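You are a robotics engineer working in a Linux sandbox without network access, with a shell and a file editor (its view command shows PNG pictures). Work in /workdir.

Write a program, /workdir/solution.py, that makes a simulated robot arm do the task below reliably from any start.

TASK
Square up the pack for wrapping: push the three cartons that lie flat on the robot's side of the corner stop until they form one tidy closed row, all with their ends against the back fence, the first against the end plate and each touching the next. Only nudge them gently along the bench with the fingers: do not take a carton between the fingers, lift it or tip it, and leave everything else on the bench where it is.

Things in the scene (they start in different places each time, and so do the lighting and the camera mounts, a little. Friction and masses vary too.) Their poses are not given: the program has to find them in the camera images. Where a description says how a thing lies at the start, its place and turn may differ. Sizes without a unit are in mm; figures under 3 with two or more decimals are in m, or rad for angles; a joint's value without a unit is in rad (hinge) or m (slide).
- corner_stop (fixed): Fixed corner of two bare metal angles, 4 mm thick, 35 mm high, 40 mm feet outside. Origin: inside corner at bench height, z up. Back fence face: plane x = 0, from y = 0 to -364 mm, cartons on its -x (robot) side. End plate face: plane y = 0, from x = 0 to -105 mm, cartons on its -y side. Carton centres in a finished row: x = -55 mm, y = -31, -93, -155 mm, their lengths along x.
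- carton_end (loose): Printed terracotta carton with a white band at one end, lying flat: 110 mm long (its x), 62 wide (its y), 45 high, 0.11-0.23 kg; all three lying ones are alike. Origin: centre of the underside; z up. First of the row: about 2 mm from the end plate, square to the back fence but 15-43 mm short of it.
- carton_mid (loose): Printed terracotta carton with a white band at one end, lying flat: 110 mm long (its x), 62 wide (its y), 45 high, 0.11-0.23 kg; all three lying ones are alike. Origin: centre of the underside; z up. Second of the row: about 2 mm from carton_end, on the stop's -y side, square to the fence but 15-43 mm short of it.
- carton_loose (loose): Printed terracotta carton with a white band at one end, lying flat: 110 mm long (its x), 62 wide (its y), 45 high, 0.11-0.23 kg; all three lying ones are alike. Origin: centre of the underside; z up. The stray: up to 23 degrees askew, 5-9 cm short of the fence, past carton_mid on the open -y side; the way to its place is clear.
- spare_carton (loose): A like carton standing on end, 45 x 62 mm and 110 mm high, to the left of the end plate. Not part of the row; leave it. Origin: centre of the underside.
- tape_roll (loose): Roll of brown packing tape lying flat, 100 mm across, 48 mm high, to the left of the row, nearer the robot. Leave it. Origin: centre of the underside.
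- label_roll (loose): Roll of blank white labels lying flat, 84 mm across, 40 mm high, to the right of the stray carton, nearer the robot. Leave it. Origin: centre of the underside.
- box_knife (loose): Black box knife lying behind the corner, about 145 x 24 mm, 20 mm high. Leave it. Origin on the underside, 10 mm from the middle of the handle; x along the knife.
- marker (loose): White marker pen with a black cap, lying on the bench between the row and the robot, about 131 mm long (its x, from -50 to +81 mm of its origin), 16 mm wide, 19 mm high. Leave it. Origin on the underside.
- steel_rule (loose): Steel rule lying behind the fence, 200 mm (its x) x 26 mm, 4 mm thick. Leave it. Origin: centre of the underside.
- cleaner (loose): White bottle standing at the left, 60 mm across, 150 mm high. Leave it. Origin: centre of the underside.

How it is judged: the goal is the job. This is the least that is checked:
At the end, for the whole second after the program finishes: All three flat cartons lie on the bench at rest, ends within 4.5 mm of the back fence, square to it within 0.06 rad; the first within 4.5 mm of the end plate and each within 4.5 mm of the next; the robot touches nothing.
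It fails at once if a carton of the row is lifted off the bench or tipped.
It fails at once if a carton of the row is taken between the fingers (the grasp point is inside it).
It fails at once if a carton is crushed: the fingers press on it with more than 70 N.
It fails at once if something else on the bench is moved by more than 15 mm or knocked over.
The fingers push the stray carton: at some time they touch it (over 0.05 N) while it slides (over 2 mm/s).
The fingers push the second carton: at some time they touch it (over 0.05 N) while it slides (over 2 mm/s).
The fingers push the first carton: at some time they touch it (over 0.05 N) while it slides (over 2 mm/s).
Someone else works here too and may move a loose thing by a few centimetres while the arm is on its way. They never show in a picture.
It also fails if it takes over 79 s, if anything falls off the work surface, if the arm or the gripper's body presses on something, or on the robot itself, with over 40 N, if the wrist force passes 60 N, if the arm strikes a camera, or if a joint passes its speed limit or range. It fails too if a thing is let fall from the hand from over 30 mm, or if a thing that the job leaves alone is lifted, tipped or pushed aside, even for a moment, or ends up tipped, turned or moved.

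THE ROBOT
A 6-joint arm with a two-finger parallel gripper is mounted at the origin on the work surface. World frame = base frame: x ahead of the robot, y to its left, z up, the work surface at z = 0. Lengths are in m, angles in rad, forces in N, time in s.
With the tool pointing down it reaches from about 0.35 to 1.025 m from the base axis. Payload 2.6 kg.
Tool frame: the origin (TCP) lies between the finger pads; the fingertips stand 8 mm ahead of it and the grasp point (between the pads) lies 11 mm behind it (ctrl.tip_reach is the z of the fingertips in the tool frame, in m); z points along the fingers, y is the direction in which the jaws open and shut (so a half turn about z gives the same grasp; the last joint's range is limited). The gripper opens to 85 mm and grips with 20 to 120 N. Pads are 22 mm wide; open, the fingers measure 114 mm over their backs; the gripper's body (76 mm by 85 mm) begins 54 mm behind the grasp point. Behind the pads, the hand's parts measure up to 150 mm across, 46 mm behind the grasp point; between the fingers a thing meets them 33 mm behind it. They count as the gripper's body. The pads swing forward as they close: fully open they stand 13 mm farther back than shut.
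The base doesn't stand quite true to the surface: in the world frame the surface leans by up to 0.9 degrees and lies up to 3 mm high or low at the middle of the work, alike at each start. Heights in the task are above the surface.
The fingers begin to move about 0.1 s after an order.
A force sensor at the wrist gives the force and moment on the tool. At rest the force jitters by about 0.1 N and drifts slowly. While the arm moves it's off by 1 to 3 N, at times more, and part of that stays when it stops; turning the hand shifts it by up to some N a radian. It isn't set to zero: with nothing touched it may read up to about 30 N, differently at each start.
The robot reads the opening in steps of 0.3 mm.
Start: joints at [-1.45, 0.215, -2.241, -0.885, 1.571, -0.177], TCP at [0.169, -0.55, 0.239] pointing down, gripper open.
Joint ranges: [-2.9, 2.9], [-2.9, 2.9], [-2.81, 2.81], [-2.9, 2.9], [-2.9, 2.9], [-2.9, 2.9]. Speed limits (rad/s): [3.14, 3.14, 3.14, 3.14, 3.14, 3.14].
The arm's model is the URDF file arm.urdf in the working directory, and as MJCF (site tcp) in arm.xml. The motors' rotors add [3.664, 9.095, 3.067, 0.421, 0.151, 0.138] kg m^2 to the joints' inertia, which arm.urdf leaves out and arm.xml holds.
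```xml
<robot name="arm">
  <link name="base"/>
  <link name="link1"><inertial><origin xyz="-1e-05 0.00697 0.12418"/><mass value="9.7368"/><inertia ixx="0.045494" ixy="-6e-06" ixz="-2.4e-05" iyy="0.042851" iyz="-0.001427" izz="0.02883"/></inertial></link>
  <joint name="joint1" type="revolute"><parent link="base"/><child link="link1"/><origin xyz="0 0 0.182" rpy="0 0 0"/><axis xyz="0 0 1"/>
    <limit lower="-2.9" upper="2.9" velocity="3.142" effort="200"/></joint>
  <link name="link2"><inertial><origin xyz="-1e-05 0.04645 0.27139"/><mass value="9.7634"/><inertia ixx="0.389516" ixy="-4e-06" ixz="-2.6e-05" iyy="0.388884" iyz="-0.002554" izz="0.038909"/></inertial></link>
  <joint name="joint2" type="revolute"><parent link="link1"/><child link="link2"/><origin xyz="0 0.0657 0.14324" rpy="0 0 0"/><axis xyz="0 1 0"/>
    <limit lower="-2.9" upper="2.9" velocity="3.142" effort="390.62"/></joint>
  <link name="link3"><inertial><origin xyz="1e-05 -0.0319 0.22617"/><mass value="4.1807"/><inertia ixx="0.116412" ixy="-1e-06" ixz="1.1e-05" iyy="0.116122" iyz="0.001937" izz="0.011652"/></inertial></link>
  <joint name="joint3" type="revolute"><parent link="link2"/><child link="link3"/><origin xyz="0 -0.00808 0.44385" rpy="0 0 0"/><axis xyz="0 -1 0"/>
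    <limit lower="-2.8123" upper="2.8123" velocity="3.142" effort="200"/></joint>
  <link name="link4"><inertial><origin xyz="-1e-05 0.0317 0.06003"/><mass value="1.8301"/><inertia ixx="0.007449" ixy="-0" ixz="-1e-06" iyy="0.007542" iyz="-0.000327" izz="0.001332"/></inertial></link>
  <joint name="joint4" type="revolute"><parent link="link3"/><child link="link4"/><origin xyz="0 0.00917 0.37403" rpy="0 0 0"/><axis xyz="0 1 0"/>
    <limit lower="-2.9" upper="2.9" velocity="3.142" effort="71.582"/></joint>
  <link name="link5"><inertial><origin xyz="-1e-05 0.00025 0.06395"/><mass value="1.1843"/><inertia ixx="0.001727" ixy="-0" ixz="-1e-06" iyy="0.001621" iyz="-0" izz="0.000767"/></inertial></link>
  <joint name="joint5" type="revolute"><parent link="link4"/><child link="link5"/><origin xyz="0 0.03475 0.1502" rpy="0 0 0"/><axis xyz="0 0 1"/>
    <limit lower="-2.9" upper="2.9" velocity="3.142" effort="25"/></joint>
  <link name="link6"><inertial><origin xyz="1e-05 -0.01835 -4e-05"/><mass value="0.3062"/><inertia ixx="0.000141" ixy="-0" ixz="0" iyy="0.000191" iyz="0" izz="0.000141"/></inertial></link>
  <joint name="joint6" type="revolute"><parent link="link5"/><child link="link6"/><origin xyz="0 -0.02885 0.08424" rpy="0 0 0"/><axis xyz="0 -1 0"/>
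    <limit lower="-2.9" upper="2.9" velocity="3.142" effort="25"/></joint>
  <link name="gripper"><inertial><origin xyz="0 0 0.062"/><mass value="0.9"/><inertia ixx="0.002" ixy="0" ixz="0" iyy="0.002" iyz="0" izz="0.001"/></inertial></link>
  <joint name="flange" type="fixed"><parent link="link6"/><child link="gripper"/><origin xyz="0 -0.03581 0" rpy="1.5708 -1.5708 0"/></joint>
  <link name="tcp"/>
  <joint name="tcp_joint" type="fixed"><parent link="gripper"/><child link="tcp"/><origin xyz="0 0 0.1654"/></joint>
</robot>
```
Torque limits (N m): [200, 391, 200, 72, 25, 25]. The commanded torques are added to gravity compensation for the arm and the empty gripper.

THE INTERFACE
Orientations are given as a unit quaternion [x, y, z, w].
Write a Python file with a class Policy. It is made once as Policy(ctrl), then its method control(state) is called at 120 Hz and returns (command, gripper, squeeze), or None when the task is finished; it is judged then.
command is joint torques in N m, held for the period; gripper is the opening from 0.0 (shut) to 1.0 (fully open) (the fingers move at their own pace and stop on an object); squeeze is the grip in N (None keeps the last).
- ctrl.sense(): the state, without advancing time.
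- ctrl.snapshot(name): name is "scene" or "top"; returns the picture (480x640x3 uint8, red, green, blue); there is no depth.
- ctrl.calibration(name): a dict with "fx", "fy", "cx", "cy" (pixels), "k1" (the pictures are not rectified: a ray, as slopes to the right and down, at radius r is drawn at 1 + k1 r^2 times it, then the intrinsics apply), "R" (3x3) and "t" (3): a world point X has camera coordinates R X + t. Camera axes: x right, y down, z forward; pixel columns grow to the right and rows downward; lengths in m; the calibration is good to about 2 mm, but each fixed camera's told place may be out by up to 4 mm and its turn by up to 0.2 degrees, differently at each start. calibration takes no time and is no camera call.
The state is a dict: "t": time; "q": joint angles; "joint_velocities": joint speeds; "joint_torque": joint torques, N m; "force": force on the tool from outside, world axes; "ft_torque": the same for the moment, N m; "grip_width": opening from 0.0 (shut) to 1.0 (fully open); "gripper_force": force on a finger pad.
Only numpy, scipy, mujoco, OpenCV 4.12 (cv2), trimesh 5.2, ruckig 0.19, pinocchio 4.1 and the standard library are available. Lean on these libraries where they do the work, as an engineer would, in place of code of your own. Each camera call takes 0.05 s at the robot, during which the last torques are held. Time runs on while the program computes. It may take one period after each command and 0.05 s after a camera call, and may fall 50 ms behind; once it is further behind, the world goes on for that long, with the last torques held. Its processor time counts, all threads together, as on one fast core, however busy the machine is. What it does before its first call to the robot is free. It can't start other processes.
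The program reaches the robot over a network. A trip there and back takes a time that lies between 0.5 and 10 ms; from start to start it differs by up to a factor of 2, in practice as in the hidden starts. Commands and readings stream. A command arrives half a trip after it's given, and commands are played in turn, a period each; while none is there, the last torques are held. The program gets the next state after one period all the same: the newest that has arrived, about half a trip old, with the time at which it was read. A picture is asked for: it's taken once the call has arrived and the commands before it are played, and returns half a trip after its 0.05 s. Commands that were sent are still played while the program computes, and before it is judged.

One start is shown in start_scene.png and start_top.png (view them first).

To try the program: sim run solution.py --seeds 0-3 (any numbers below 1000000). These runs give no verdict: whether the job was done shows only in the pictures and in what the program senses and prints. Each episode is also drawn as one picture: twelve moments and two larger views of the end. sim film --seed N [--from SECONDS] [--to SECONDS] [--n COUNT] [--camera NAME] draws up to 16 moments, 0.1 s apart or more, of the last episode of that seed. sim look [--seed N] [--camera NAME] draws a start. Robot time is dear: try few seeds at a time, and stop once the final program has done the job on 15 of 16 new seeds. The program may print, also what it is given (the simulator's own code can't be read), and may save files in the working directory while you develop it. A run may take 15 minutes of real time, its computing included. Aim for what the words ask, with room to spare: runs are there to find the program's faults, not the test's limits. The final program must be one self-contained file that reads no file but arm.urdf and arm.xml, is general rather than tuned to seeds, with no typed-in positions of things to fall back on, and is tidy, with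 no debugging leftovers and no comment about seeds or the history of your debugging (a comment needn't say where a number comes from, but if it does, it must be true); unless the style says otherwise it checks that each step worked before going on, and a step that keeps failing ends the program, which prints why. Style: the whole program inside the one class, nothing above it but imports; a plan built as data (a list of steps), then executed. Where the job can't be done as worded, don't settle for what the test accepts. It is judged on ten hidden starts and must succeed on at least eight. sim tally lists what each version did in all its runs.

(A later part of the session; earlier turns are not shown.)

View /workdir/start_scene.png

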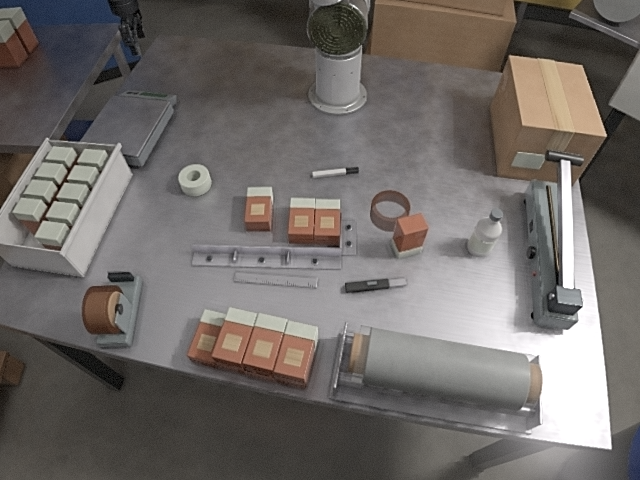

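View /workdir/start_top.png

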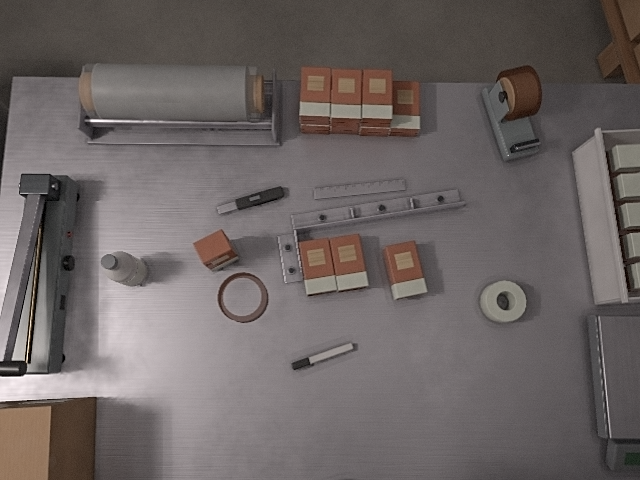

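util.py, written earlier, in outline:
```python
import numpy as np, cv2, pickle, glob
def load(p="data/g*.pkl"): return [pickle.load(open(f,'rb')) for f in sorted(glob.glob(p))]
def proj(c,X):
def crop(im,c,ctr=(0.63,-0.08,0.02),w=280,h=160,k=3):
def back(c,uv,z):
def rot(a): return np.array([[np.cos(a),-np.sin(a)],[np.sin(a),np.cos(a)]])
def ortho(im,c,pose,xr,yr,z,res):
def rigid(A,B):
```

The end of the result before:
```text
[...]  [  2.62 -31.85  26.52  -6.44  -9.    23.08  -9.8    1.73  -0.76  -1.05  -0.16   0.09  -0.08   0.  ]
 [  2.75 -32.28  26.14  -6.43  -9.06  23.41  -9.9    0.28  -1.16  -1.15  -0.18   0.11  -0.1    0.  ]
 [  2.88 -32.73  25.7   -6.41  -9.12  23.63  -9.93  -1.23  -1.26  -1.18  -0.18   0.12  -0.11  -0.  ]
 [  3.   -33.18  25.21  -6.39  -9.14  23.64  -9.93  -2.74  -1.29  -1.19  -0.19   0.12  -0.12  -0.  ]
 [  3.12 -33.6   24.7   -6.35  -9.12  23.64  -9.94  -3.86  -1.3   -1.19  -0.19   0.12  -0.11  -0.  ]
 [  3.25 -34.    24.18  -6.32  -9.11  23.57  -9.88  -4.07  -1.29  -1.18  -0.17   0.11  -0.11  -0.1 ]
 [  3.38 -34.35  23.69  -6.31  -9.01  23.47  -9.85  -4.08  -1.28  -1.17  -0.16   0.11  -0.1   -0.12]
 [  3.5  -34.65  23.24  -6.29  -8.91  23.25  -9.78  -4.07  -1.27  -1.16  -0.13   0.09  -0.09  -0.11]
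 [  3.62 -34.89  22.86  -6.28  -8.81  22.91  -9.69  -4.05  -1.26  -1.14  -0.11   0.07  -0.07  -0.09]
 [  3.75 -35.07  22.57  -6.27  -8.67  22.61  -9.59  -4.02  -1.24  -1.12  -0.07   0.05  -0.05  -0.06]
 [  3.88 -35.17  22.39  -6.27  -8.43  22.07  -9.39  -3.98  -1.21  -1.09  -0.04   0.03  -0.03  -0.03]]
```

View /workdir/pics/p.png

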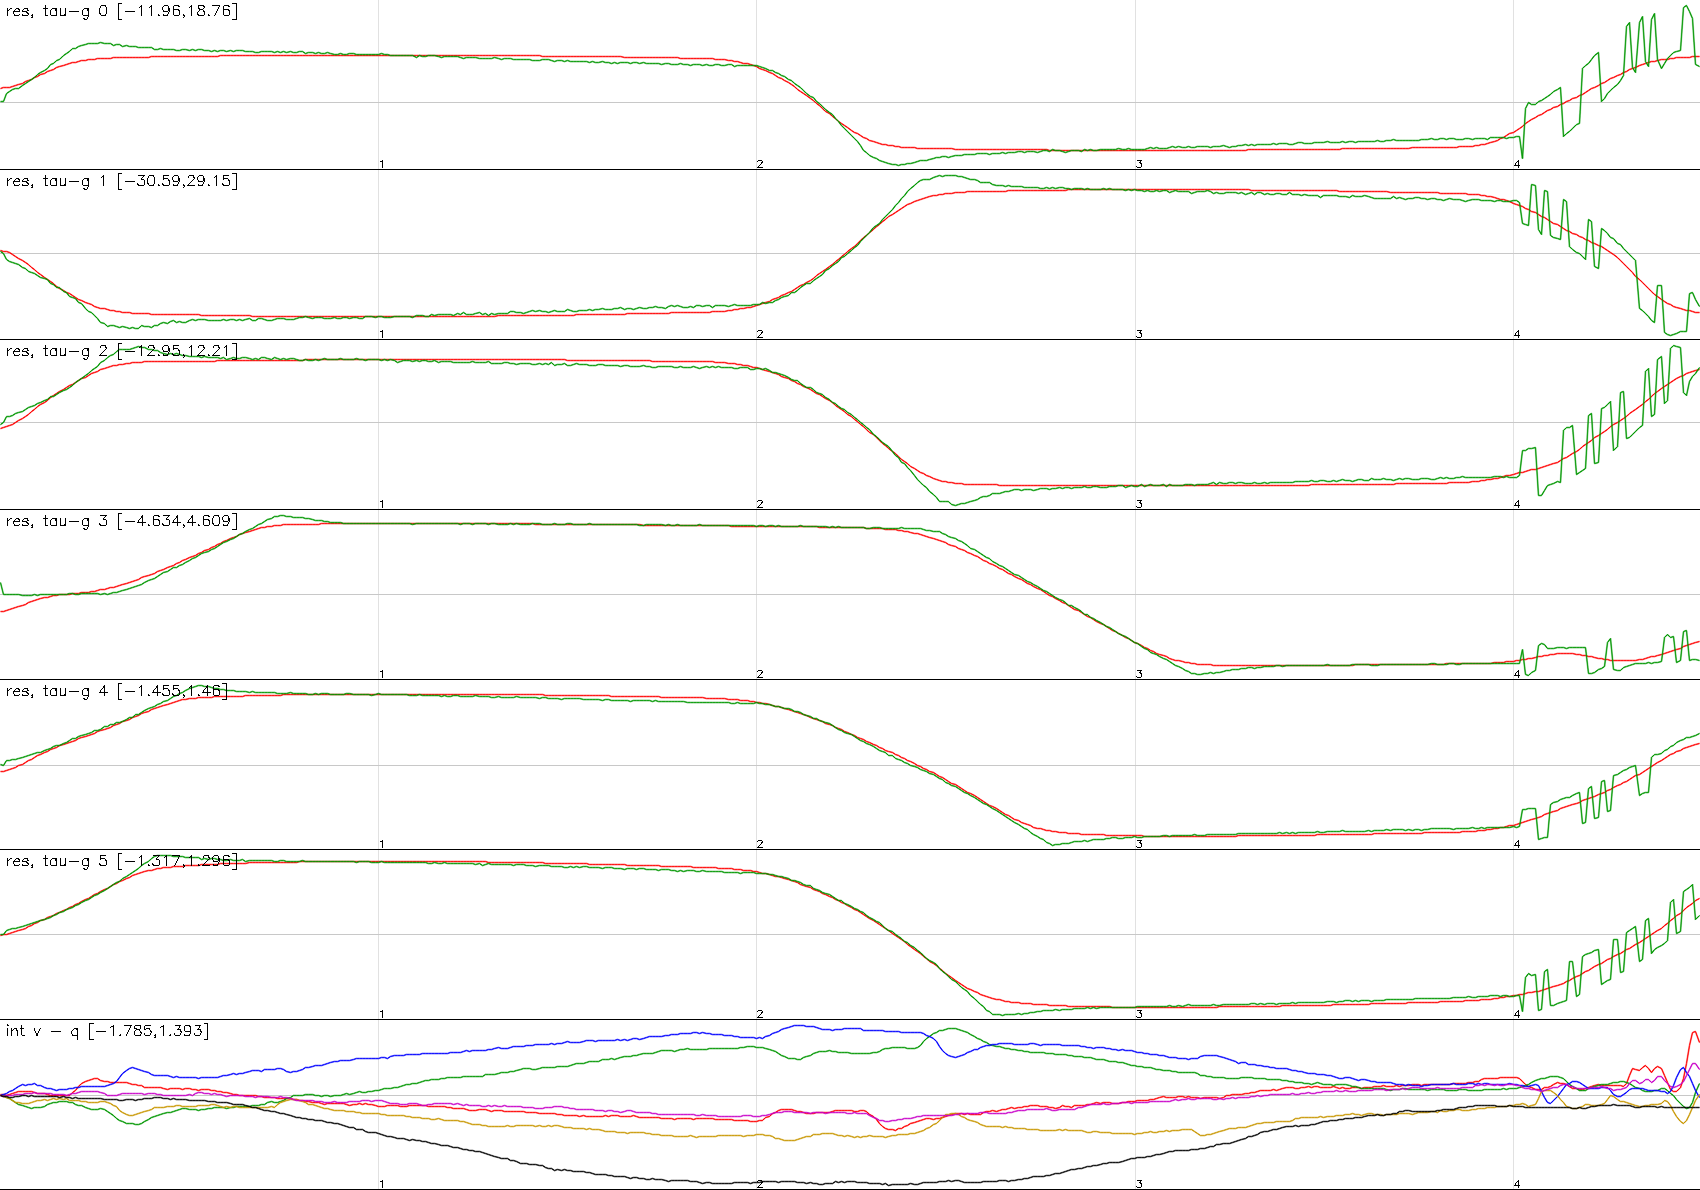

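```bash
cd /workdir; cat > solution.py <<'E'
import cv2
import mujoco
import numpy as np
import ruckig
from scipy.interpolate import BPoly, CubicSpline
from scipy.ndimage import gaussian_filter1d
from scipy.spatial.distance import cdist
from scipy.spatial.transform import Rotation


class Policy:
    """Squares three cartons into a corner stop by pushing with the sides of two fingertips.

    Everything is planned in the stop's frame (fence at x = 0, end plate at y = 0), in m and rad.
    A carton pose is (x, y, yaw); cartons are numbered from the end plate.
    A hand pose is (x, y, z, yaw, lean) of the point midway between the fingertips.
    Whatever takes time is a generator that yields once a control period.
    """

    DT = 1 / 120
    LAST_START = 68.0       # no push is begun later than this
    TRIES = 3

    # Stop and cartons.
    BOLTS = np.array([[22, -60], [22, -190], [22, -320], [-30, 22], [-80, 22]]) / 1000
    BOLT_HEIGHT = 0.008
    LENGTH, WIDTH, HEIGHT = 0.110, 0.062, 0.045
    LABEL_X, LABEL_HALF, BAND_X = 0.0175, 0.0168, -0.025
    STRAY = 2
    GAP_OK, YAW_OK = 0.0025, 0.03

    # Plan views: the area they cover and the size of a cell.
    VIEW_MIN, VIEW_MAX, CELL = np.array([-0.36, -0.50]), np.array([0.03, 0.09]), 0.001

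    # Hand and pushing.
    MAX_OPENING, PAD_HALF, FINGER = 0.085, 0.011, 0.0145
    PUSH_Z, HOVER_Z = 0.014, 0.075
    LOOKOUT = np.array([-0.22, -0.44, 0.19, -0.5, 0.0])     # clear of both cameras' views
    LEAN = 0.06             # the tips lead, so that they touch a carton low down
    STANDOFF, OVERTRAVEL, CREEP_ZONE = 0.014, 0.010, 0.007
    STEER_GAP, STEER_RADIUS, STEER_PIVOT = 0.008, 0.16, 0.045
    TRAVEL_SPEED, LOWER_SPEED, PUSH_SPEED, CREEP_SPEED = 0.35, 0.07, 0.035, 0.008
    SEAT_FORCE, CLOSE_FORCE, BUMP_FORCE = 7.0, 10.0, 8.0

    # Joint servo.
    KP = np.array([2600.0, 6000.0, 2200.0, 330.0, 110.0, 90.0])
    KD = np.array([160.0, 400.0, 135.0, 20.0, 6.8, 5.8])
    DRY_FRICTION = np.array([8.4, 21.9, 9.5, 3.97, 1.21, 1.08])
    WET_FRICTION = np.array([4.0, 15.0, 4.0, 1.0, 0.45, 0.35])

    class Abort(Exception):
        """The job can't go on; the message says why."""

    def __init__(self, ctrl):
        cv2.setNumThreads(1)
        self.ctrl = ctrl
        self.model = mujoco.MjModel.from_xml_path("arm.xml")
        self.model.opt.gravity[:] = 0
        self.data = mujoco.MjData(self.model)
        self.state = None
        self.opening = self.MAX_OPENING
        self.stop = None        # the stop's (x, y, yaw) in the world
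        self.maps = {}          # per camera, the pixel of each plan view cell
        self.cartons = None
        self.hand = None
        self.job = self.run()

    def control(self, state):
        self.observe(state)
        try:
            next(self.job)
        except StopIteration:
            return None
        return self.servo(), self.opening / self.MAX_OPENING, 20.0

    # ---------------------------------------------------------------- plan

    def run(self):
        try:
            yield from self.find_scene()
            plan = self.first_plan()
            for _ in range(self.TRIES):
                for step in plan:
                    yield from self.execute(step)
                yield from self.survey()
                plan = self.repair_plan()
                if not plan:
                    print("Row squared up:", self.describe())
                    return
            raise self.Abort("the row keeps coming apart: " + self.describe())
        except self.Abort as reason:
            print("Giving up:", reason)
            if self.hand is not None:
                yield from self.rise()

    def first_plan(self):
        """Steps are (action, carton). Of the first two, the one that sticks out goes first."""
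        outer, inner = np.argsort(self.cartons[:2, 0]).tolist()
        return [("steer", self.STRAY), ("seat", outer), ("seat", inner),
                ("close", self.STRAY), ("seat", self.STRAY)]

    def repair_plan(self):
        steps = [("close", self.STRAY), ("seat", 0), ("seat", 1), ("seat", self.STRAY)]
        return [step for step in steps if not self.achieved(step)]

    def execute(self, step):
        """Pushes until the camera confirms the step. The finish is left to the final survey."""
        for _ in range(self.TRIES):
            yield from self.push(step)
            yield from self.glance()
            if self.achieved(step, slack=1.5):
                return
            print(f"Step {step} fell short:", self.describe())
        raise self.Abort(f"step {step} failed {self.TRIES} times")

    def achieved(self, step, slack=1.0):
        action, index = step
        fence_gaps, side_gaps, yaws = self.gaps()
        if action == "close":
            return side_gaps.max() < slack * self.GAP_OK and abs(yaws).max() < slack * self.YAW_OK
        return fence_gaps[index] < slack * (self.GAP_OK if action == "seat" else 2 * self.STEER_GAP)

    def gaps(self):
        """Each carton's gap to the fence, gap to the plate or its neighbour, and yaw."""
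        x, y, yaws = self.cartons.T
        return -x - self.LENGTH / 2, -np.diff(y, prepend=self.WIDTH / 2) - self.WIDTH, yaws

    def describe(self):
        fence_gaps, side_gaps, yaws = self.gaps()
        return (f"fence gaps {np.round(1000 * fence_gaps, 1)} mm, "
                f"side gaps {np.round(1000 * side_gaps, 1)} mm, yaws {np.round(yaws, 3)} rad")

    # ---------------------------------------------------------------- pushing

    def push(self, step):
        stroke = yield from self.get_behind(step)
        yield from self.follow(stroke["path"], self.PUSH_SPEED, stroke["force"], stroke["creep"])
        yield from self.move(self.hand - 0.008 * np.r_[stroke["direction"], 0, 0, 0], self.LOWER_SPEED)
        yield from self.rise()

    def get_behind(self, step):
        """Lowers the fingers at the stroke's start, planning anew if the carton is moved meanwhile."""
        action, index = step
        for _ in range(self.TRIES + 1):
            if self.state["t"] > self.LAST_START:
                raise self.Abort(f"no time left for step {step}: " + self.describe())
            planned_for = self.cartons[index]
            stroke = self.side_stroke() if action == "close" else self.end_stroke(index, action == "seat")
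            self.opening = stroke["opening"]
            yield from self.travel(self.at_height(stroke["path"][0], self.HOVER_Z))
            yield from self.await_fingers()
            yield from self.glance()
            if self.has_moved(index, planned_for):
                continue
            if (yield from self.move(stroke["path"][0], self.LOWER_SPEED, self.BUMP_FORCE)):
                print("The fingers met something on the way down.")
                yield from self.survey()
                continue
            if (yield from self.look(["scene"])) and not self.has_moved(index, planned_for):
                return stroke
            yield from self.rise()
        raise self.Abort(f"could not get the fingers in place for step {step}")

    def has_moved(self, index, before):
        moved = np.any(abs(self.cartons[index] - before) > [0.004, 0.004, 0.07])
        if moved:
            print(f"Carton {index} has moved by {np.round(self.cartons[index] - before, 3)}.")
        return moved

    def end_stroke(self, index, seat):
        """A push on a carton's end: along an arc until it is square, then straight at the fence.

        A pushed carton follows like a cart whose axle is STEER_PIVOT ahead of its centre.
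        Unless it is to be seated, it is left short of the fence, free to slide along it.
        """
        x, y, yaw = self.cartons[index]
        pivot = np.array([x, y]) + self.STEER_PIVOT * self.heading(yaw)
        gap = max(self.STEER_PIVOT - self.LENGTH / 2 - pivot[0], 0.0)
        length = gap + (self.OVERTRAVEL if seat else -self.STEER_GAP)
        arc = max(min(abs(yaw) * self.STEER_RADIUS, gap - self.STEER_GAP), 0.02)
        along = np.linspace(-self.STANDOFF, length, 80)
        spacing = along[1] - along[0]
        if abs(yaw) < 2 * self.YAW_OK:
            pivot, yaw = np.array([x + self.STEER_PIVOT, y]), 0.0
        progress = gaussian_filter1d(np.clip(along / arc, 0, 1), 0.003 / spacing, mode="nearest")
        yaws = yaw * (1 - progress)
        ahead = self.heading(yaws)
        track = pivot - (self.STANDOFF + spacing) * ahead[0] + spacing * np.cumsum(ahead, axis=0)
        lane = self.cartons[index - 1, 1] - self.WIDTH if index else -self.WIDTH / 2
        track[:, 1] -= progress * np.clip(track[-1, 1] - lane, 0, 0.2 * arc)
        tips = track - (self.STEER_PIVOT + self.LENGTH / 2 + self.PAD_HALF) * ahead
        return {"path": np.c_[tips, np.full_like(yaws, self.PUSH_Z), yaws, np.full_like(yaws, self.LEAN)],
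                "direction": ahead[-1], "opening": 0.018 if seat else 0.030, "force": self.SEAT_FORCE,
                "creep": self.CREEP_ZONE + (self.OVERTRAVEL if seat else 0.0)}

    def side_stroke(self):
        """A push with spread fingers on the stray's side, which closes the row on the end plate."""
        x, y, yaw = self.cartons[self.STRAY]
        side = y - self.WIDTH / 2 * np.cos(yaw) - self.LENGTH / 2 * abs(np.sin(yaw))
        ends = [[x, face - self.PAD_HALF, self.PUSH_Z - 0.002, -np.pi / 2, -self.LEAN]
                for face in (side - self.STANDOFF, self.OVERTRAVEL - 3 * self.WIDTH)]
        return {"path": np.array(ends), "direction": [0, 1], "opening": 0.050,
                "force": self.CLOSE_FORCE, "creep": self.CREEP_ZONE + self.OVERTRAVEL}

    # ---------------------------------------------------------------- motion

    def rise(self):
        if self.hand[2] < self.HOVER_Z:
            yield from self.move(self.at_height(self.hand, self.HOVER_Z), self.TRAVEL_SPEED)

    def travel(self, goal):
        """Moves through free space, keeping to the higher end's level for most of the way."""
        over = self.at_height((self.hand + goal) / 2, max(self.hand[2], goal[2]))
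        curve = BPoly(np.array([self.hand, over, goal])[:, None], [0, 1])
        if (yield from self.follow(curve(np.linspace(0, 1, 30)), self.TRAVEL_SPEED, 3 * self.BUMP_FORCE)):
            raise self.Abort("the hand ran into something on its way")

    def move(self, goal, speed, force=np.inf):
        return (yield from self.follow(np.array([self.hand, goal]), speed, force))

    def follow(self, poses, speed, force=np.inf, creep=0.0):
        """Runs through hand poses, slowly over the last `creep`. True if stopped by `force`."""
        strides = np.linalg.norm(np.diff(poses, axis=0) * [1, 1, 1, 0.2, 0.3], axis=1)
        marks = np.r_[0, np.cumsum(strides)]
        if marks[-1] < 1e-4:
            return False
        path = CubicSpline(marks, poses)
        timer, order, now = ruckig.Ruckig(1, self.DT), ruckig.InputParameter(1), ruckig.OutputParameter(1)
        order.target_position = [marks[-1]]
        order.max_velocity, order.max_acceleration, order.max_jerk = [speed], [0.8], [6.0]
        tare = self.force.copy()
        while True:
            if marks[-1] - order.current_position[0] < creep:
                order.max_velocity = [self.CREEP_SPEED]
            result = timer.update(order, now)
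            now.pass_to_input(order)
            self.aim(path(now.new_position[0]))
            yield
            if np.linalg.norm(self.force - tare) > force:
                return True
            if result != ruckig.Result.Working:
                return False

    def wait(self, seconds):
        for _ in range(round(seconds / self.DT)):
            yield

    def await_fingers(self):
        for _ in self.wait(2.0):
            if abs(self.state["grip_width"] * self.MAX_OPENING - self.opening) < 0.003:
                return
            yield
        raise self.Abort("the fingers do not reach the ordered opening")

    def aim(self, hand):
        """Sets the joint goal for a hand pose near the last one."""
        self.hand = hand
        turn = Rotation.from_euler("ZYX", [self.stop[2] + hand[3], -hand[4], np.pi]).as_matrix()
        tcp = np.r_[self.place(self.stop, hand[:2]), hand[2]] - self.ctrl.tip_reach * turn[:, 2]
        jacobian = np.zeros((6, 6))
        for _ in range(2):
            position, rotation = self.tool_pose(self.q_goal)
            mujoco.mj_jacSite(self.model, self.data, jacobian[:3], jacobian[3:], 0)
            error = np.r_[tcp - position, Rotation.from_matrix(turn @ rotation.T).as_rotvec()]
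            self.q_goal = self.q_goal + np.linalg.solve(jacobian, error)

    def tool_pose(self, q):
        self.data.qpos[:] = q
        mujoco.mj_kinematics(self.model, self.data)
        mujoco.mj_comPos(self.model, self.data)
        return self.data.site_xpos[0].copy(), self.data.site_xmat[0].reshape(3, 3).copy()

    def hand_pose(self, q):
        position, rotation = self.tool_pose(q)
        tips = position + self.ctrl.tip_reach * rotation[:, 2]
        yaw, pitch, _ = Rotation.from_matrix(rotation).as_euler("ZYX")
        flat = self.place([0, 0, -self.stop[2]], tips[:2] - self.stop[:2])
        return np.r_[flat, tips[2], yaw - self.stop[2], -pitch]

    def observe(self, state):
        """Filters the readings. Angles are blended with motor speeds, as the joints are springy."""
        if self.state is None:
            self.q = self.q_goal = self.q_ref = np.array(state["q"])
            self.v_ref, self.trim = np.zeros(6), np.zeros(6)
            self.force = np.array(state["force"])
        else:
            q = self.q + min(state["t"] - self.state["t"], 2 * self.DT) * state["joint_velocities"]
            self.q = q + 0.1 * (state["q"] - q)
            self.force += 0.25 * (state["force"] - self.force)
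        self.state = state

    def servo(self):
        """Joint PID with feedforward of inertia and friction."""
        velocity = (self.q_goal - self.q_ref) / self.DT
        self.data.qpos[:], self.data.qvel[:] = self.q_goal, velocity
        self.data.qacc[:] = np.clip((velocity - self.v_ref) / self.DT, -5, 5)
        mujoco.mj_inverse(self.model, self.data)
        error = self.q_ref - self.q
        feedback = self.KP * error + self.KD * (self.v_ref - self.state["joint_velocities"])
        friction = 0.9 * self.DRY_FRICTION * np.tanh((velocity + 8 * error) / 0.006) + self.WET_FRICTION * velocity
        limit = 0.25 * self.DRY_FRICTION
        self.trim = np.clip(self.trim + 3 * self.KP * error * self.DT, -limit, limit)
        self.q_ref, self.v_ref = self.q_goal, velocity
        if self.resting:
            return np.zeros(6)
        return self.data.qfrc_inverse + feedback + friction + self.trim

    # ---------------------------------------------------------------- looking

    resting = False

    def photograph(self, camera):
        """The last torques are held during a picture, so the arm is left to rest on its friction."""
        self.resting = True
        yield
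        picture = self.ctrl.snapshot(camera).astype(np.float32)
        yield
        self.resting = False
        return picture

    def find_scene(self):
        """Finds the stop from above, and ties the scene camera to it through the cartons."""
        for _ in range(self.TRIES):
            top, scene = (yield from self.photograph("top")), (yield from self.photograph("scene"))
            stop = self.find_stop(top, self.ctrl.calibration("top"))
            if stop is None:
                continue
            self.maps = {camera: self.view_map(camera, stop) for camera in ("top", "scene")}
            self.cartons = yield from self.find_cartons(self.plan_view("top", top))
            from_front = yield from self.find_cartons(self.plan_view("scene", scene))
            if self.cartons is None or from_front is None:
                continue
            shift = np.median(from_front - self.cartons, axis=0)[:2]
            self.maps["scene"] = self.view_map("scene", np.r_[self.place(stop, shift), stop[2]])
            self.stop = np.r_[self.place(stop, 0.4 * shift), stop[2]]
            self.hand = self.hand_pose(self.q_goal)
            return
        raise self.Abort("the corner stop and three flat cartons were not found")

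    def survey(self):
        """Looks with both cameras, the arm out of the way."""
        yield from self.rise()
        yield from self.travel(self.LOOKOUT)
        for _ in range(self.TRIES):
            if (yield from self.look(["top", "scene"])):
                return
        raise self.Abort("the three cartons can't be seen")

    def glance(self):
        """Looks from the front, where the arm hides no carton; surveys if that is not enough."""
        if not (yield from self.look(["scene"])):
            yield from self.survey()

    def look(self, cameras):
        """Updates the carton poses. False if no camera shows all three."""
        yield from self.wait(0.1)
        sightings, weights = [], []
        for camera in cameras:
            view = self.plan_view(camera, (yield from self.photograph(camera)))
            cartons = yield from self.find_cartons(view)
            if cartons is not None:
                sightings.append(cartons)
                weights.append(3 if camera == "top" else 1)
        if sightings:
            self.cartons = np.average(sightings, axis=0, weights=weights)
        return bool(sightings)

    def find_stop(self, picture, calibration):
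        """The world pose at which the stop's five bolts all fall on dark spots, or None."""
        spots = self.back_project(calibration, self.dark_spots(picture), self.BOLT_HEIGHT)
        pair = self.BOLTS[[0, 2]]
        best, least = None, 0.005
        for ends in np.argwhere(abs(cdist(spots, spots) - np.linalg.norm(pair[0] - pair[1])) < 0.008):
            misses = cdist(self.place(self.align(pair, spots[ends]), self.BOLTS), spots)
            if misses.min(axis=1).max() < least:
                best, least = self.align(self.BOLTS, spots[misses.argmin(axis=1)]), misses.min(axis=1).max()
        return best

    def dark_spots(self, picture):
        grey = cv2.GaussianBlur(cv2.cvtColor(picture, cv2.COLOR_RGB2GRAY), (0, 0), 1.0) + 1
        around = self.ring_minimum(grey, 6)
        spots = []
        for row, col in self.peaks(1 - grey / around, 0.15, 7):
            patch = cv2.getRectSubPix(grey, (11, 11), (float(col), float(row)))
            darkness = (around[row, col] - patch) / (around[row, col] - grey[row, col])
            moments = cv2.moments(np.clip(darkness - 0.2, 0, 0.5))
            spots.append([col - 5 + moments["m10"] / moments["m00"], row - 5 + moments["m01"] / moments["m00"]])
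        return np.array(spots)

    def find_cartons(self, view):
        """The three carton poses, or None. A label shows as a hole in the terracotta."""
        terracotta = cv2.GaussianBlur(view[..., 1] - view[..., 2], (0, 0), 2.0)
        coarse = cv2.GaussianBlur(terracotta[::3, ::3], (0, 0), 1.0)
        holes = cv2.GaussianBlur(np.maximum(self.ring_minimum(coarse, 8) - cv2.blur(coarse, (7, 7)), 0), (0, 0), 1.0)
        found = []
        for cell in self.peaks(holes, 0.02, 15)[:5]:
            yield
            pose, likeness = self.match_print(terracotta, self.VIEW_MIN + 3 * self.CELL * cell)
            if likeness < 0.7:
                continue
            for step in (0.001, 0.0005, 0.0002):
                yield
                pose = self.match_edges(view, pose, step)
            found.append([pose[0], pose[1], (pose[2] + np.pi / 2) % np.pi - np.pi / 2])
        return np.array(sorted(found, key=lambda pose: -pose[1])) if len(found) == 3 else None

    def match_print(self, terracotta, label):
        """The carton pose about a label that best explains the colours, and its correlation."""
        points = self.grid(np.linspace(-0.052, 0.052, 20), np.linspace(-0.028, 0.028, 12)).reshape(-1, 2)
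        from_label = points - [self.LABEL_X, 0]
        printed = (points[:, 0] > self.BAND_X) & (abs(from_label).max(axis=1) > self.LABEL_HALF)
        poses = self.grid(label[:1], label[1:], np.radians(np.arange(0, 360, 2))).reshape(-1, 3)
        seen = self.sample(terracotta, poses, from_label)
        scores = cv2.matchTemplate(seen, printed[None].astype(np.float32), cv2.TM_CCOEFF_NORMED)[:, 0]
        best = poses[scores.argmax()]
        return np.r_[self.place(best, [-self.LABEL_X, 0]), best[2]], scores.max()

    def match_edges(self, view, pose, step):
        """The pose within three steps that puts the outline, band and label on the sharpest edges."""
        end, side, half = self.LENGTH / 2, self.WIDTH / 2, self.LABEL_HALF
        near, far = self.LABEL_X - half, self.LABEL_X + half
        across = [(-end, side), (self.BAND_X, side), (near, half), (far, half), (end, side)]
        lengthwise = [(-end, self.BAND_X, side), (self.BAND_X, end, side), (near, far, half)]
        edges = np.array([[(x, -y), (x, y)] for x, y in across]
                         + [[(a, sign * y), (b, sign * y)] for a, b, y in lengthwise for sign in (-1, 1)])
        spans = edges[:, 1] - edges[:, 0]
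        lengths = np.linalg.norm(spans, axis=1)
        points = edges[:, 0] + np.linspace(0.08, 0.92, 10)[:, None, None] * spans
        offset = 0.0012 * spans[:, ::-1] / lengths[:, None]
        steps = step * np.arange(-3, 4)
        poses = pose + self.grid(steps, steps, steps / 0.035).reshape(-1, 3)
        jumps = self.sample(view, poses, points + offset) - self.sample(view, poses, points - offset)
        contrast = np.linalg.norm(jumps.reshape(len(poses), -1, len(edges), 3).mean(axis=1), axis=2)
        return poses[np.argmax(contrast @ lengths)]

    # ---------------------------------------------------------------- image and plane geometry

    def view_map(self, camera, stop):
        """Where each plan view cell, at the height of a carton's top, lies in a camera's picture."""
        lens = self.ctrl.calibration(camera)
        cells = self.grid(*(np.arange(low, high, self.CELL) for low, high in zip(self.VIEW_MIN, self.VIEW_MAX)))
        rays = self.place(stop, cells) @ lens["R"][:, :2].T + self.HEIGHT * lens["R"][:, 2] + lens["t"]
        slopes = rays[..., :2] / rays[..., 2:]
        slopes *= 1 + lens["k1"] * np.sum(slopes ** 2, axis=-1, keepdims=True)
        return (slopes * [lens["fx"], lens["fy"]] + [lens["cx"], lens["cy"]]).astype(np.float32)

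    def plan_view(self, camera, picture):
        """The picture redrawn in the stop's frame, as log brightness, redness and yellowness."""
        red, green, blue = cv2.split(cv2.remap(picture, self.maps[camera], None, cv2.INTER_LINEAR))
        total = red + green + blue + 10
        return cv2.merge([np.log(total), 4 * (red - green) / total, 4 * (green - blue) / total])

    def sample(self, view, poses, points):
        """A plan view's values at points of a body: one row for each of its poses."""
        cells = (self.place(poses.T[..., None], points.reshape(-1, 2)) - self.VIEW_MIN) / self.CELL
        return cv2.remap(view, cells[..., ::-1].astype(np.float32), None, cv2.INTER_LINEAR,
                         borderMode=cv2.BORDER_REPLICATE)

    @staticmethod
    def back_project(lens, pixels, height):
        matrix = np.array([[lens["fx"], 0, lens["cx"]], [0, lens["fy"], lens["cy"]], [0, 0, 1]])
        slopes = cv2.undistortPoints(pixels[:, None], matrix, np.array([lens["k1"], 0, 0, 0]))[:, 0]
        rays = np.c_[slopes, np.ones(len(slopes))] @ lens["R"]
        eye = -lens["R"].T @ lens["t"]
        return eye[:2] + rays[:, :2] * (height - eye[2]) / rays[:, 2:]

    @staticmethod
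    def ring_minimum(image, radius):
        ring = cv2.circle(np.zeros((2 * radius + 1,) * 2, np.uint8), (radius, radius), radius, 1)
        return cv2.erode(image, ring)

    @staticmethod
    def peaks(image, floor, window):
        """(row, column) of the local maxima above a floor, highest first."""
        is_peak = (image == cv2.dilate(image, np.ones((window, window), np.uint8))) & (image > floor)
        return np.argwhere(is_peak)[np.argsort(-image[is_peak])]

    @classmethod
    def align(cls, model, seen):
        """The pose that lays the model points best on the seen ones."""
        yaw = np.angle(np.vdot((model - model.mean(axis=0)) @ [1, 1j], seen @ [1, 1j]))
        return np.r_[seen.mean(axis=0) - cls.place([0, 0, yaw], model.mean(axis=0)), yaw]

    @staticmethod
    def place(pose, points):
        """Points of a body at pose (x, y, yaw), in the frame the pose is given in."""
        x, y = np.moveaxis(points, -1, 0)
        cos, sin = np.cos(pose[2]), np.sin(pose[2])
        return np.stack([pose[0] + cos * x - sin * y, pose[1] + sin * x + cos * y], axis=-1)

    @staticmethod
    def heading(yaw):
        return np.stack([np.cos(yaw), np.sin(yaw)], axis=-1)

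    @staticmethod
    def grid(*axes):
        return np.stack(np.meshgrid(*axes, indexing="ij"), axis=-1)

    @staticmethod
    def at_height(hand, z):
        return np.r_[hand[:2], z, hand[3:]]
E
sed -i 's/np.moveaxis(points, -1, 0)/np.moveaxis(np.asarray(points), -1, 0)/' solution.py
cat > tv.py <<'E'
from util import *
import time
from solution import Policy
np.set_printoptions(precision=1,suppress=True,linewidth=200)
class C:
    tip_reach=.008
    def __init__(s,d): s.d=d
    def calibration(s,n): return s.d[n+'_cal']
def drain(g):
    T=[]
    while True:
        t=time.process_time()
        try: next(g)
        except StopIteration as e: return e.value,np.array(T)*1e3
        T.append(time.process_time()-t)
if __name__=="__main__":
  E=[]
  for d in load():
    p=Policy(C(d)); st=p.find_stop(d['top'][0].astype(np.float32),d['top_cal']); r={}
    S=[]; mp=p.match_print
    def f(*a):
        x=mp(*a); S.append(round(float(x[1]),2)); return x
    p.match_print=f
    for n in ('top','scene'):
        p.maps[n]=p.view_map(n,st); r[n],T=drain(p.find_cartons(p.plan_view(n,d[n][0].astype(np.float32))))
    print(S,T.max().round(),T.sum().round())
    if r['top'] is None or r['scene'] is None: print('FAIL'); continue
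    e=r['scene']-r['top']; e[:,:2]-=np.median(e[:,:2],0)
    print(r['top'].ravel()*1e3,e.ravel()*1e3)
E
OMP_NUM_THREADS=1 python tv.py
```

```text
[0.9, 0.93, 0.93, 0.9, 0.9, 0.91] 2.0 19.0
[ -87.3  -31.     8.6  -43.3  -96.3   -2.9 -133.5 -243.6   49.2] [  2.1  -0.5 -14.3 -28.1   0.    2.9   0.    0.    0. ]
[0.9, 0.92, 0.94, 0.87, 0.89, 0.9] 2.0 20.0
[ -80.8  -32.7    0.   -38.3  -97.6  -13.7 -128.7 -216.4 -110.4] [  0.    1.2   0.6 -34.7   0.   21.6   0.   -1.7  34.3]
[0.91, 0.93, 0.89, 0.88, 0.87, 0.88] 2.0 21.0
[ -43.3  -32.7    0.   -58.8  -97.2   17.1 -138.  -264.8  -61.2] [ 0.  -0.2  0.  -5.8  1.3 11.4 29.4  0.  25.7]
[0.91, 0.91, 0.93, 0.93, 0.89, 0.87] 2.0 22.0
[ -83.5  -31.4   12.   -53.7  -96.7    2.9 -122.7 -219.2  363.4] [  0.9   0.8   8.6 -30.7   0.    5.7   0.   -0.7  -8. ]
[0.92, 0.89, 0.9, 0.89, 0.88, 0.85] 2.0 21.0
[ -93.5  -31.7    8.6  -35.8  -97.2    0.   -90.2 -251.8  190.1] [ 31.9   0.  -28.   -3.1   3.2   0.    0.   -2.8  34.3]
[0.94, 0.94, 0.92, 0.91, 0.9, 0.91] 2.0 21.0
[ -36.8  -31.3    0.   -44.6  -97.2    0.  -144.8 -201.4  232.3] [ 0.   0.4  0.  -0.7 -0.3  8.6 33.1  0.  -8. ]
[0.91, 0.92, 0.91, 0.87, 0.9, 0.92] 2.0 22.0
[ -75.2  -30.7    0.   -52.8  -95.3    8.6 -113.8 -277.  -256.4] [  1.2   0.2  -2.9 -28.5  -1.2   5.7   0.    0.   11.4]
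[0.94, 0.92, 0.94, 0.89, 0.88, 0.9] 2.0 20.0
[ -93.7  -29.7    8.6  -75.7  -95.3    2.9 -128.1 -232.   377.6] [  0.   -0.6  -8.6   0.2   0.    5.7  -0.1   0.6 -11.4]
[0.91, 0.9, 0.89, 0.9, 0.88, 0.91] 2.0 20.0
[ -77.7  -30.2    8.6  -66.3  -95.3    8.6 -115.  -204.8  224.3] [ 28.5   0.  -16.5  -1.2   0.1 -10.8   0.   -6.9  11.4]
[0.91, 0.92, 0.91, 0.9, 0.92, 0.86] 3.0 20.0
[ -57.8  -31.8   -2.9  -81.2  -96.8    8.6 -130.7 -216.6  -20.6] [-30.2  -0.5   2.9   0.3   0.   -2.9   0.    0.6  -5.7]
[0.93, 0.91, 0.94, 0.91, 0.9, 0.92] 2.0 19.0
[ -80.7  -29.7    0.   -89.8  -94.8    0.  -129.7 -224.7  113.3] [  0.   -0.5  -2.9   0.    0.    0.    0.1   1.5 -10.8]
[0.93, 0.93, 0.93, 0.58, 0.93, 0.9, 0.93] 2.0 22.0
[ -96.2  -30.8    0.   -96.   -95.8    8.6 -129.1 -200.7  293.5] [  0.    0.2   8.6  -0.4  -0.    0.    0.3   0.  -16.5]
```

```bash
cd /workdir; python - <<'E'
s=open('solution.py').read()
s=s.replace('''            pose, likeness = self.match_print(terracotta, self.VIEW_MIN + 3 * self.CELL * cell)
            if likeness < 0.7:
                continue
            for step in (0.001, 0.0005, 0.0002):
                yield
                pose = self.match_edges(view, pose, step)
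            found.append([pose[0], pose[1], (pose[2] + np.pi / 2) % np.pi - np.pi / 2])
''','''            fits = []
            for facing in (0, np.pi):
                pose, likeness = self.match_print(terracotta, self.VIEW_MIN + 3 * self.CELL * cell, facing)
                if likeness < 0.7:
                    continue
                for step in (0.0012, 0.0005, 0.0002):
                    yield
                    pose, contrast = self.match_edges(view, pose, step)
                fits.append((contrast, pose[0], pose[1], pose[2] - facing))
            if fits:
                found.append(max(fits)[1:])
''').replace("def match_print(self, terracotta, label):","def match_print(self, terracotta, label, facing):").replace("np.radians(np.arange(0, 360, 2))","facing + np.radians(np.arange(-90, 90, 2))")
s=s.replace('''axis=1), axis=2)
        return poses[np.argmax(contrast @ lengths)]''','''axis=1), axis=2) @ lengths
        return poses[contrast.argmax()], contrast.max()''')
open('solution.py','w').write(s)
s=open('tv.py').read()
s=s.replace("match_print","match_edges").replace("S.append(round(float(x[1]),2));","a[2]<.0003 and S.append(round(float(x[1])*1e3));")
open('tv.py','w').write(s)
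E
OMP_NUM_THREADS=1 python tv.py
```

```text
[149, 80, 186, 189, 222, 150, 93, 36, 112, 32, 123, 21] 2.0 33.0
[ -57.   -31.5  -25.7  -73.3  -96.2    0.  -133.6 -243.6   49.2] [-28.1   0.1  20.    2.    0.    0.    0.    0.    0. ]
[155, 107, 148, 90, 169, 111, 113, 34, 93, 36, 105, 29] 3.0 35.0
[ -80.8  -32.7    0.   -73.1  -97.2    2.2 -128.7 -216.4 -110.4] [ 0.   1.4  0.6  0.1  0.   5.7 -0.  -1.4 31.4]
[138, 78, 192, 133, 162, 108, 134, 130, 100, 27, 74, 31] 3.0 35.0
[ -73.5  -32.7   -2.9  -94.6  -95.1   14.3 -138.  -264.8  -61.2] [ 0.3  0.   2.9  0.  -0.7 20.  -0.6  0.2 25.7]
[156, 143, 154, 114, 122, 66, 118, 36, 122, 34, 124, 28] 2.0 36.0
[ -83.3  -31.6    9.2  -85.5  -96.7    8.6 -122.8 -219.3  363.4] [ 0.   1.1  5.7  0.4  0.   0.  -0.6 -0.7 -8. ]
[162, 144, 151, 96, 175, 117, 150, 77, 106, 54, 172] 2.0 29.0
[ -93.5  -31.7    8.6  -71.2  -96.8    0.  -120.6 -258.1  235.2] [  0.   -2.8 -30.8   0.4   0.    0.   -1.5   0.8 -10.8]
[155, 112, 119, 63, 144, 92, 92, 35, 109, 35, 108, 108] 3.0 37.0
[ -70.8  -31.8    0.6  -79.5  -97.     6.3 -144.8 -201.3  229.4] [29.4  0.9  0.6  0.  -0.5 -0.6 -1.1  0.  -5.1]
[182, 124, 148, 79, 166, 121, 122, 33, 111, 41, 107, 67] 4.0 52.0
[ -75.2  -30.8    0.   -82.1  -95.8   12.  -113.7 -277.1 -253.5] [ 0.4  0.2  0.   0.  -0.8  2.2 -0.9  0.   8.6]
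[196, 162, 170, 85, 237, 108, 118, 42, 119, 40, 139, 42] 3.0 37.0
[ -93.7  -29.8    0.   -75.7  -95.2    0.  -127.9 -232.3  374.8] [ 0.  -0.5  0.   0.1  0.   0.  -0.3  1.  -5.7]
[197, 137, 178, 116, 169, 95, 130, 36, 136, 45, 142, 40] 3.0 35.0
[ -77.7  -30.1    8.6  -97.   -95.4    6.3 -144.4 -211.9  238. ] [ -0.9  -0.4 -13.7   0.1   0.   -8.6   0.    0.1  -2.2]
[167, 96, 219, 132, 186, 167, 124, 44, 175, 46, 139, 39] 2.0 34.0
[ -88.1  -31.8    8.6  -81.2  -96.8    8.6 -130.6 -216.5  -20.6] [ 0.  -0.7 -8.6  0.3  0.  -5.7 -0.1  0.3 -5.7]
[189, 116, 191, 151, 149, 68, 128, 33, 120, 36, 87, 37] 3.0 36.0
[ -80.7  -29.8    0.   -89.8  -94.8    0.  -129.8 -224.6  110.4] [-0.1 -0.5  0.   0.   0.   0.   0.   1.4 -5.1]
[172, 106, 184, 101, 170, 77, 137, 38, 153, 37, 150] 3.0 30.0
[ -96.2  -30.8    0.   -96.   -95.9    8.6 -129.  -200.6  293.5] [  0.    0.    8.6  -0.3   0.    0.    0.3  -0.3 -13.7]
```

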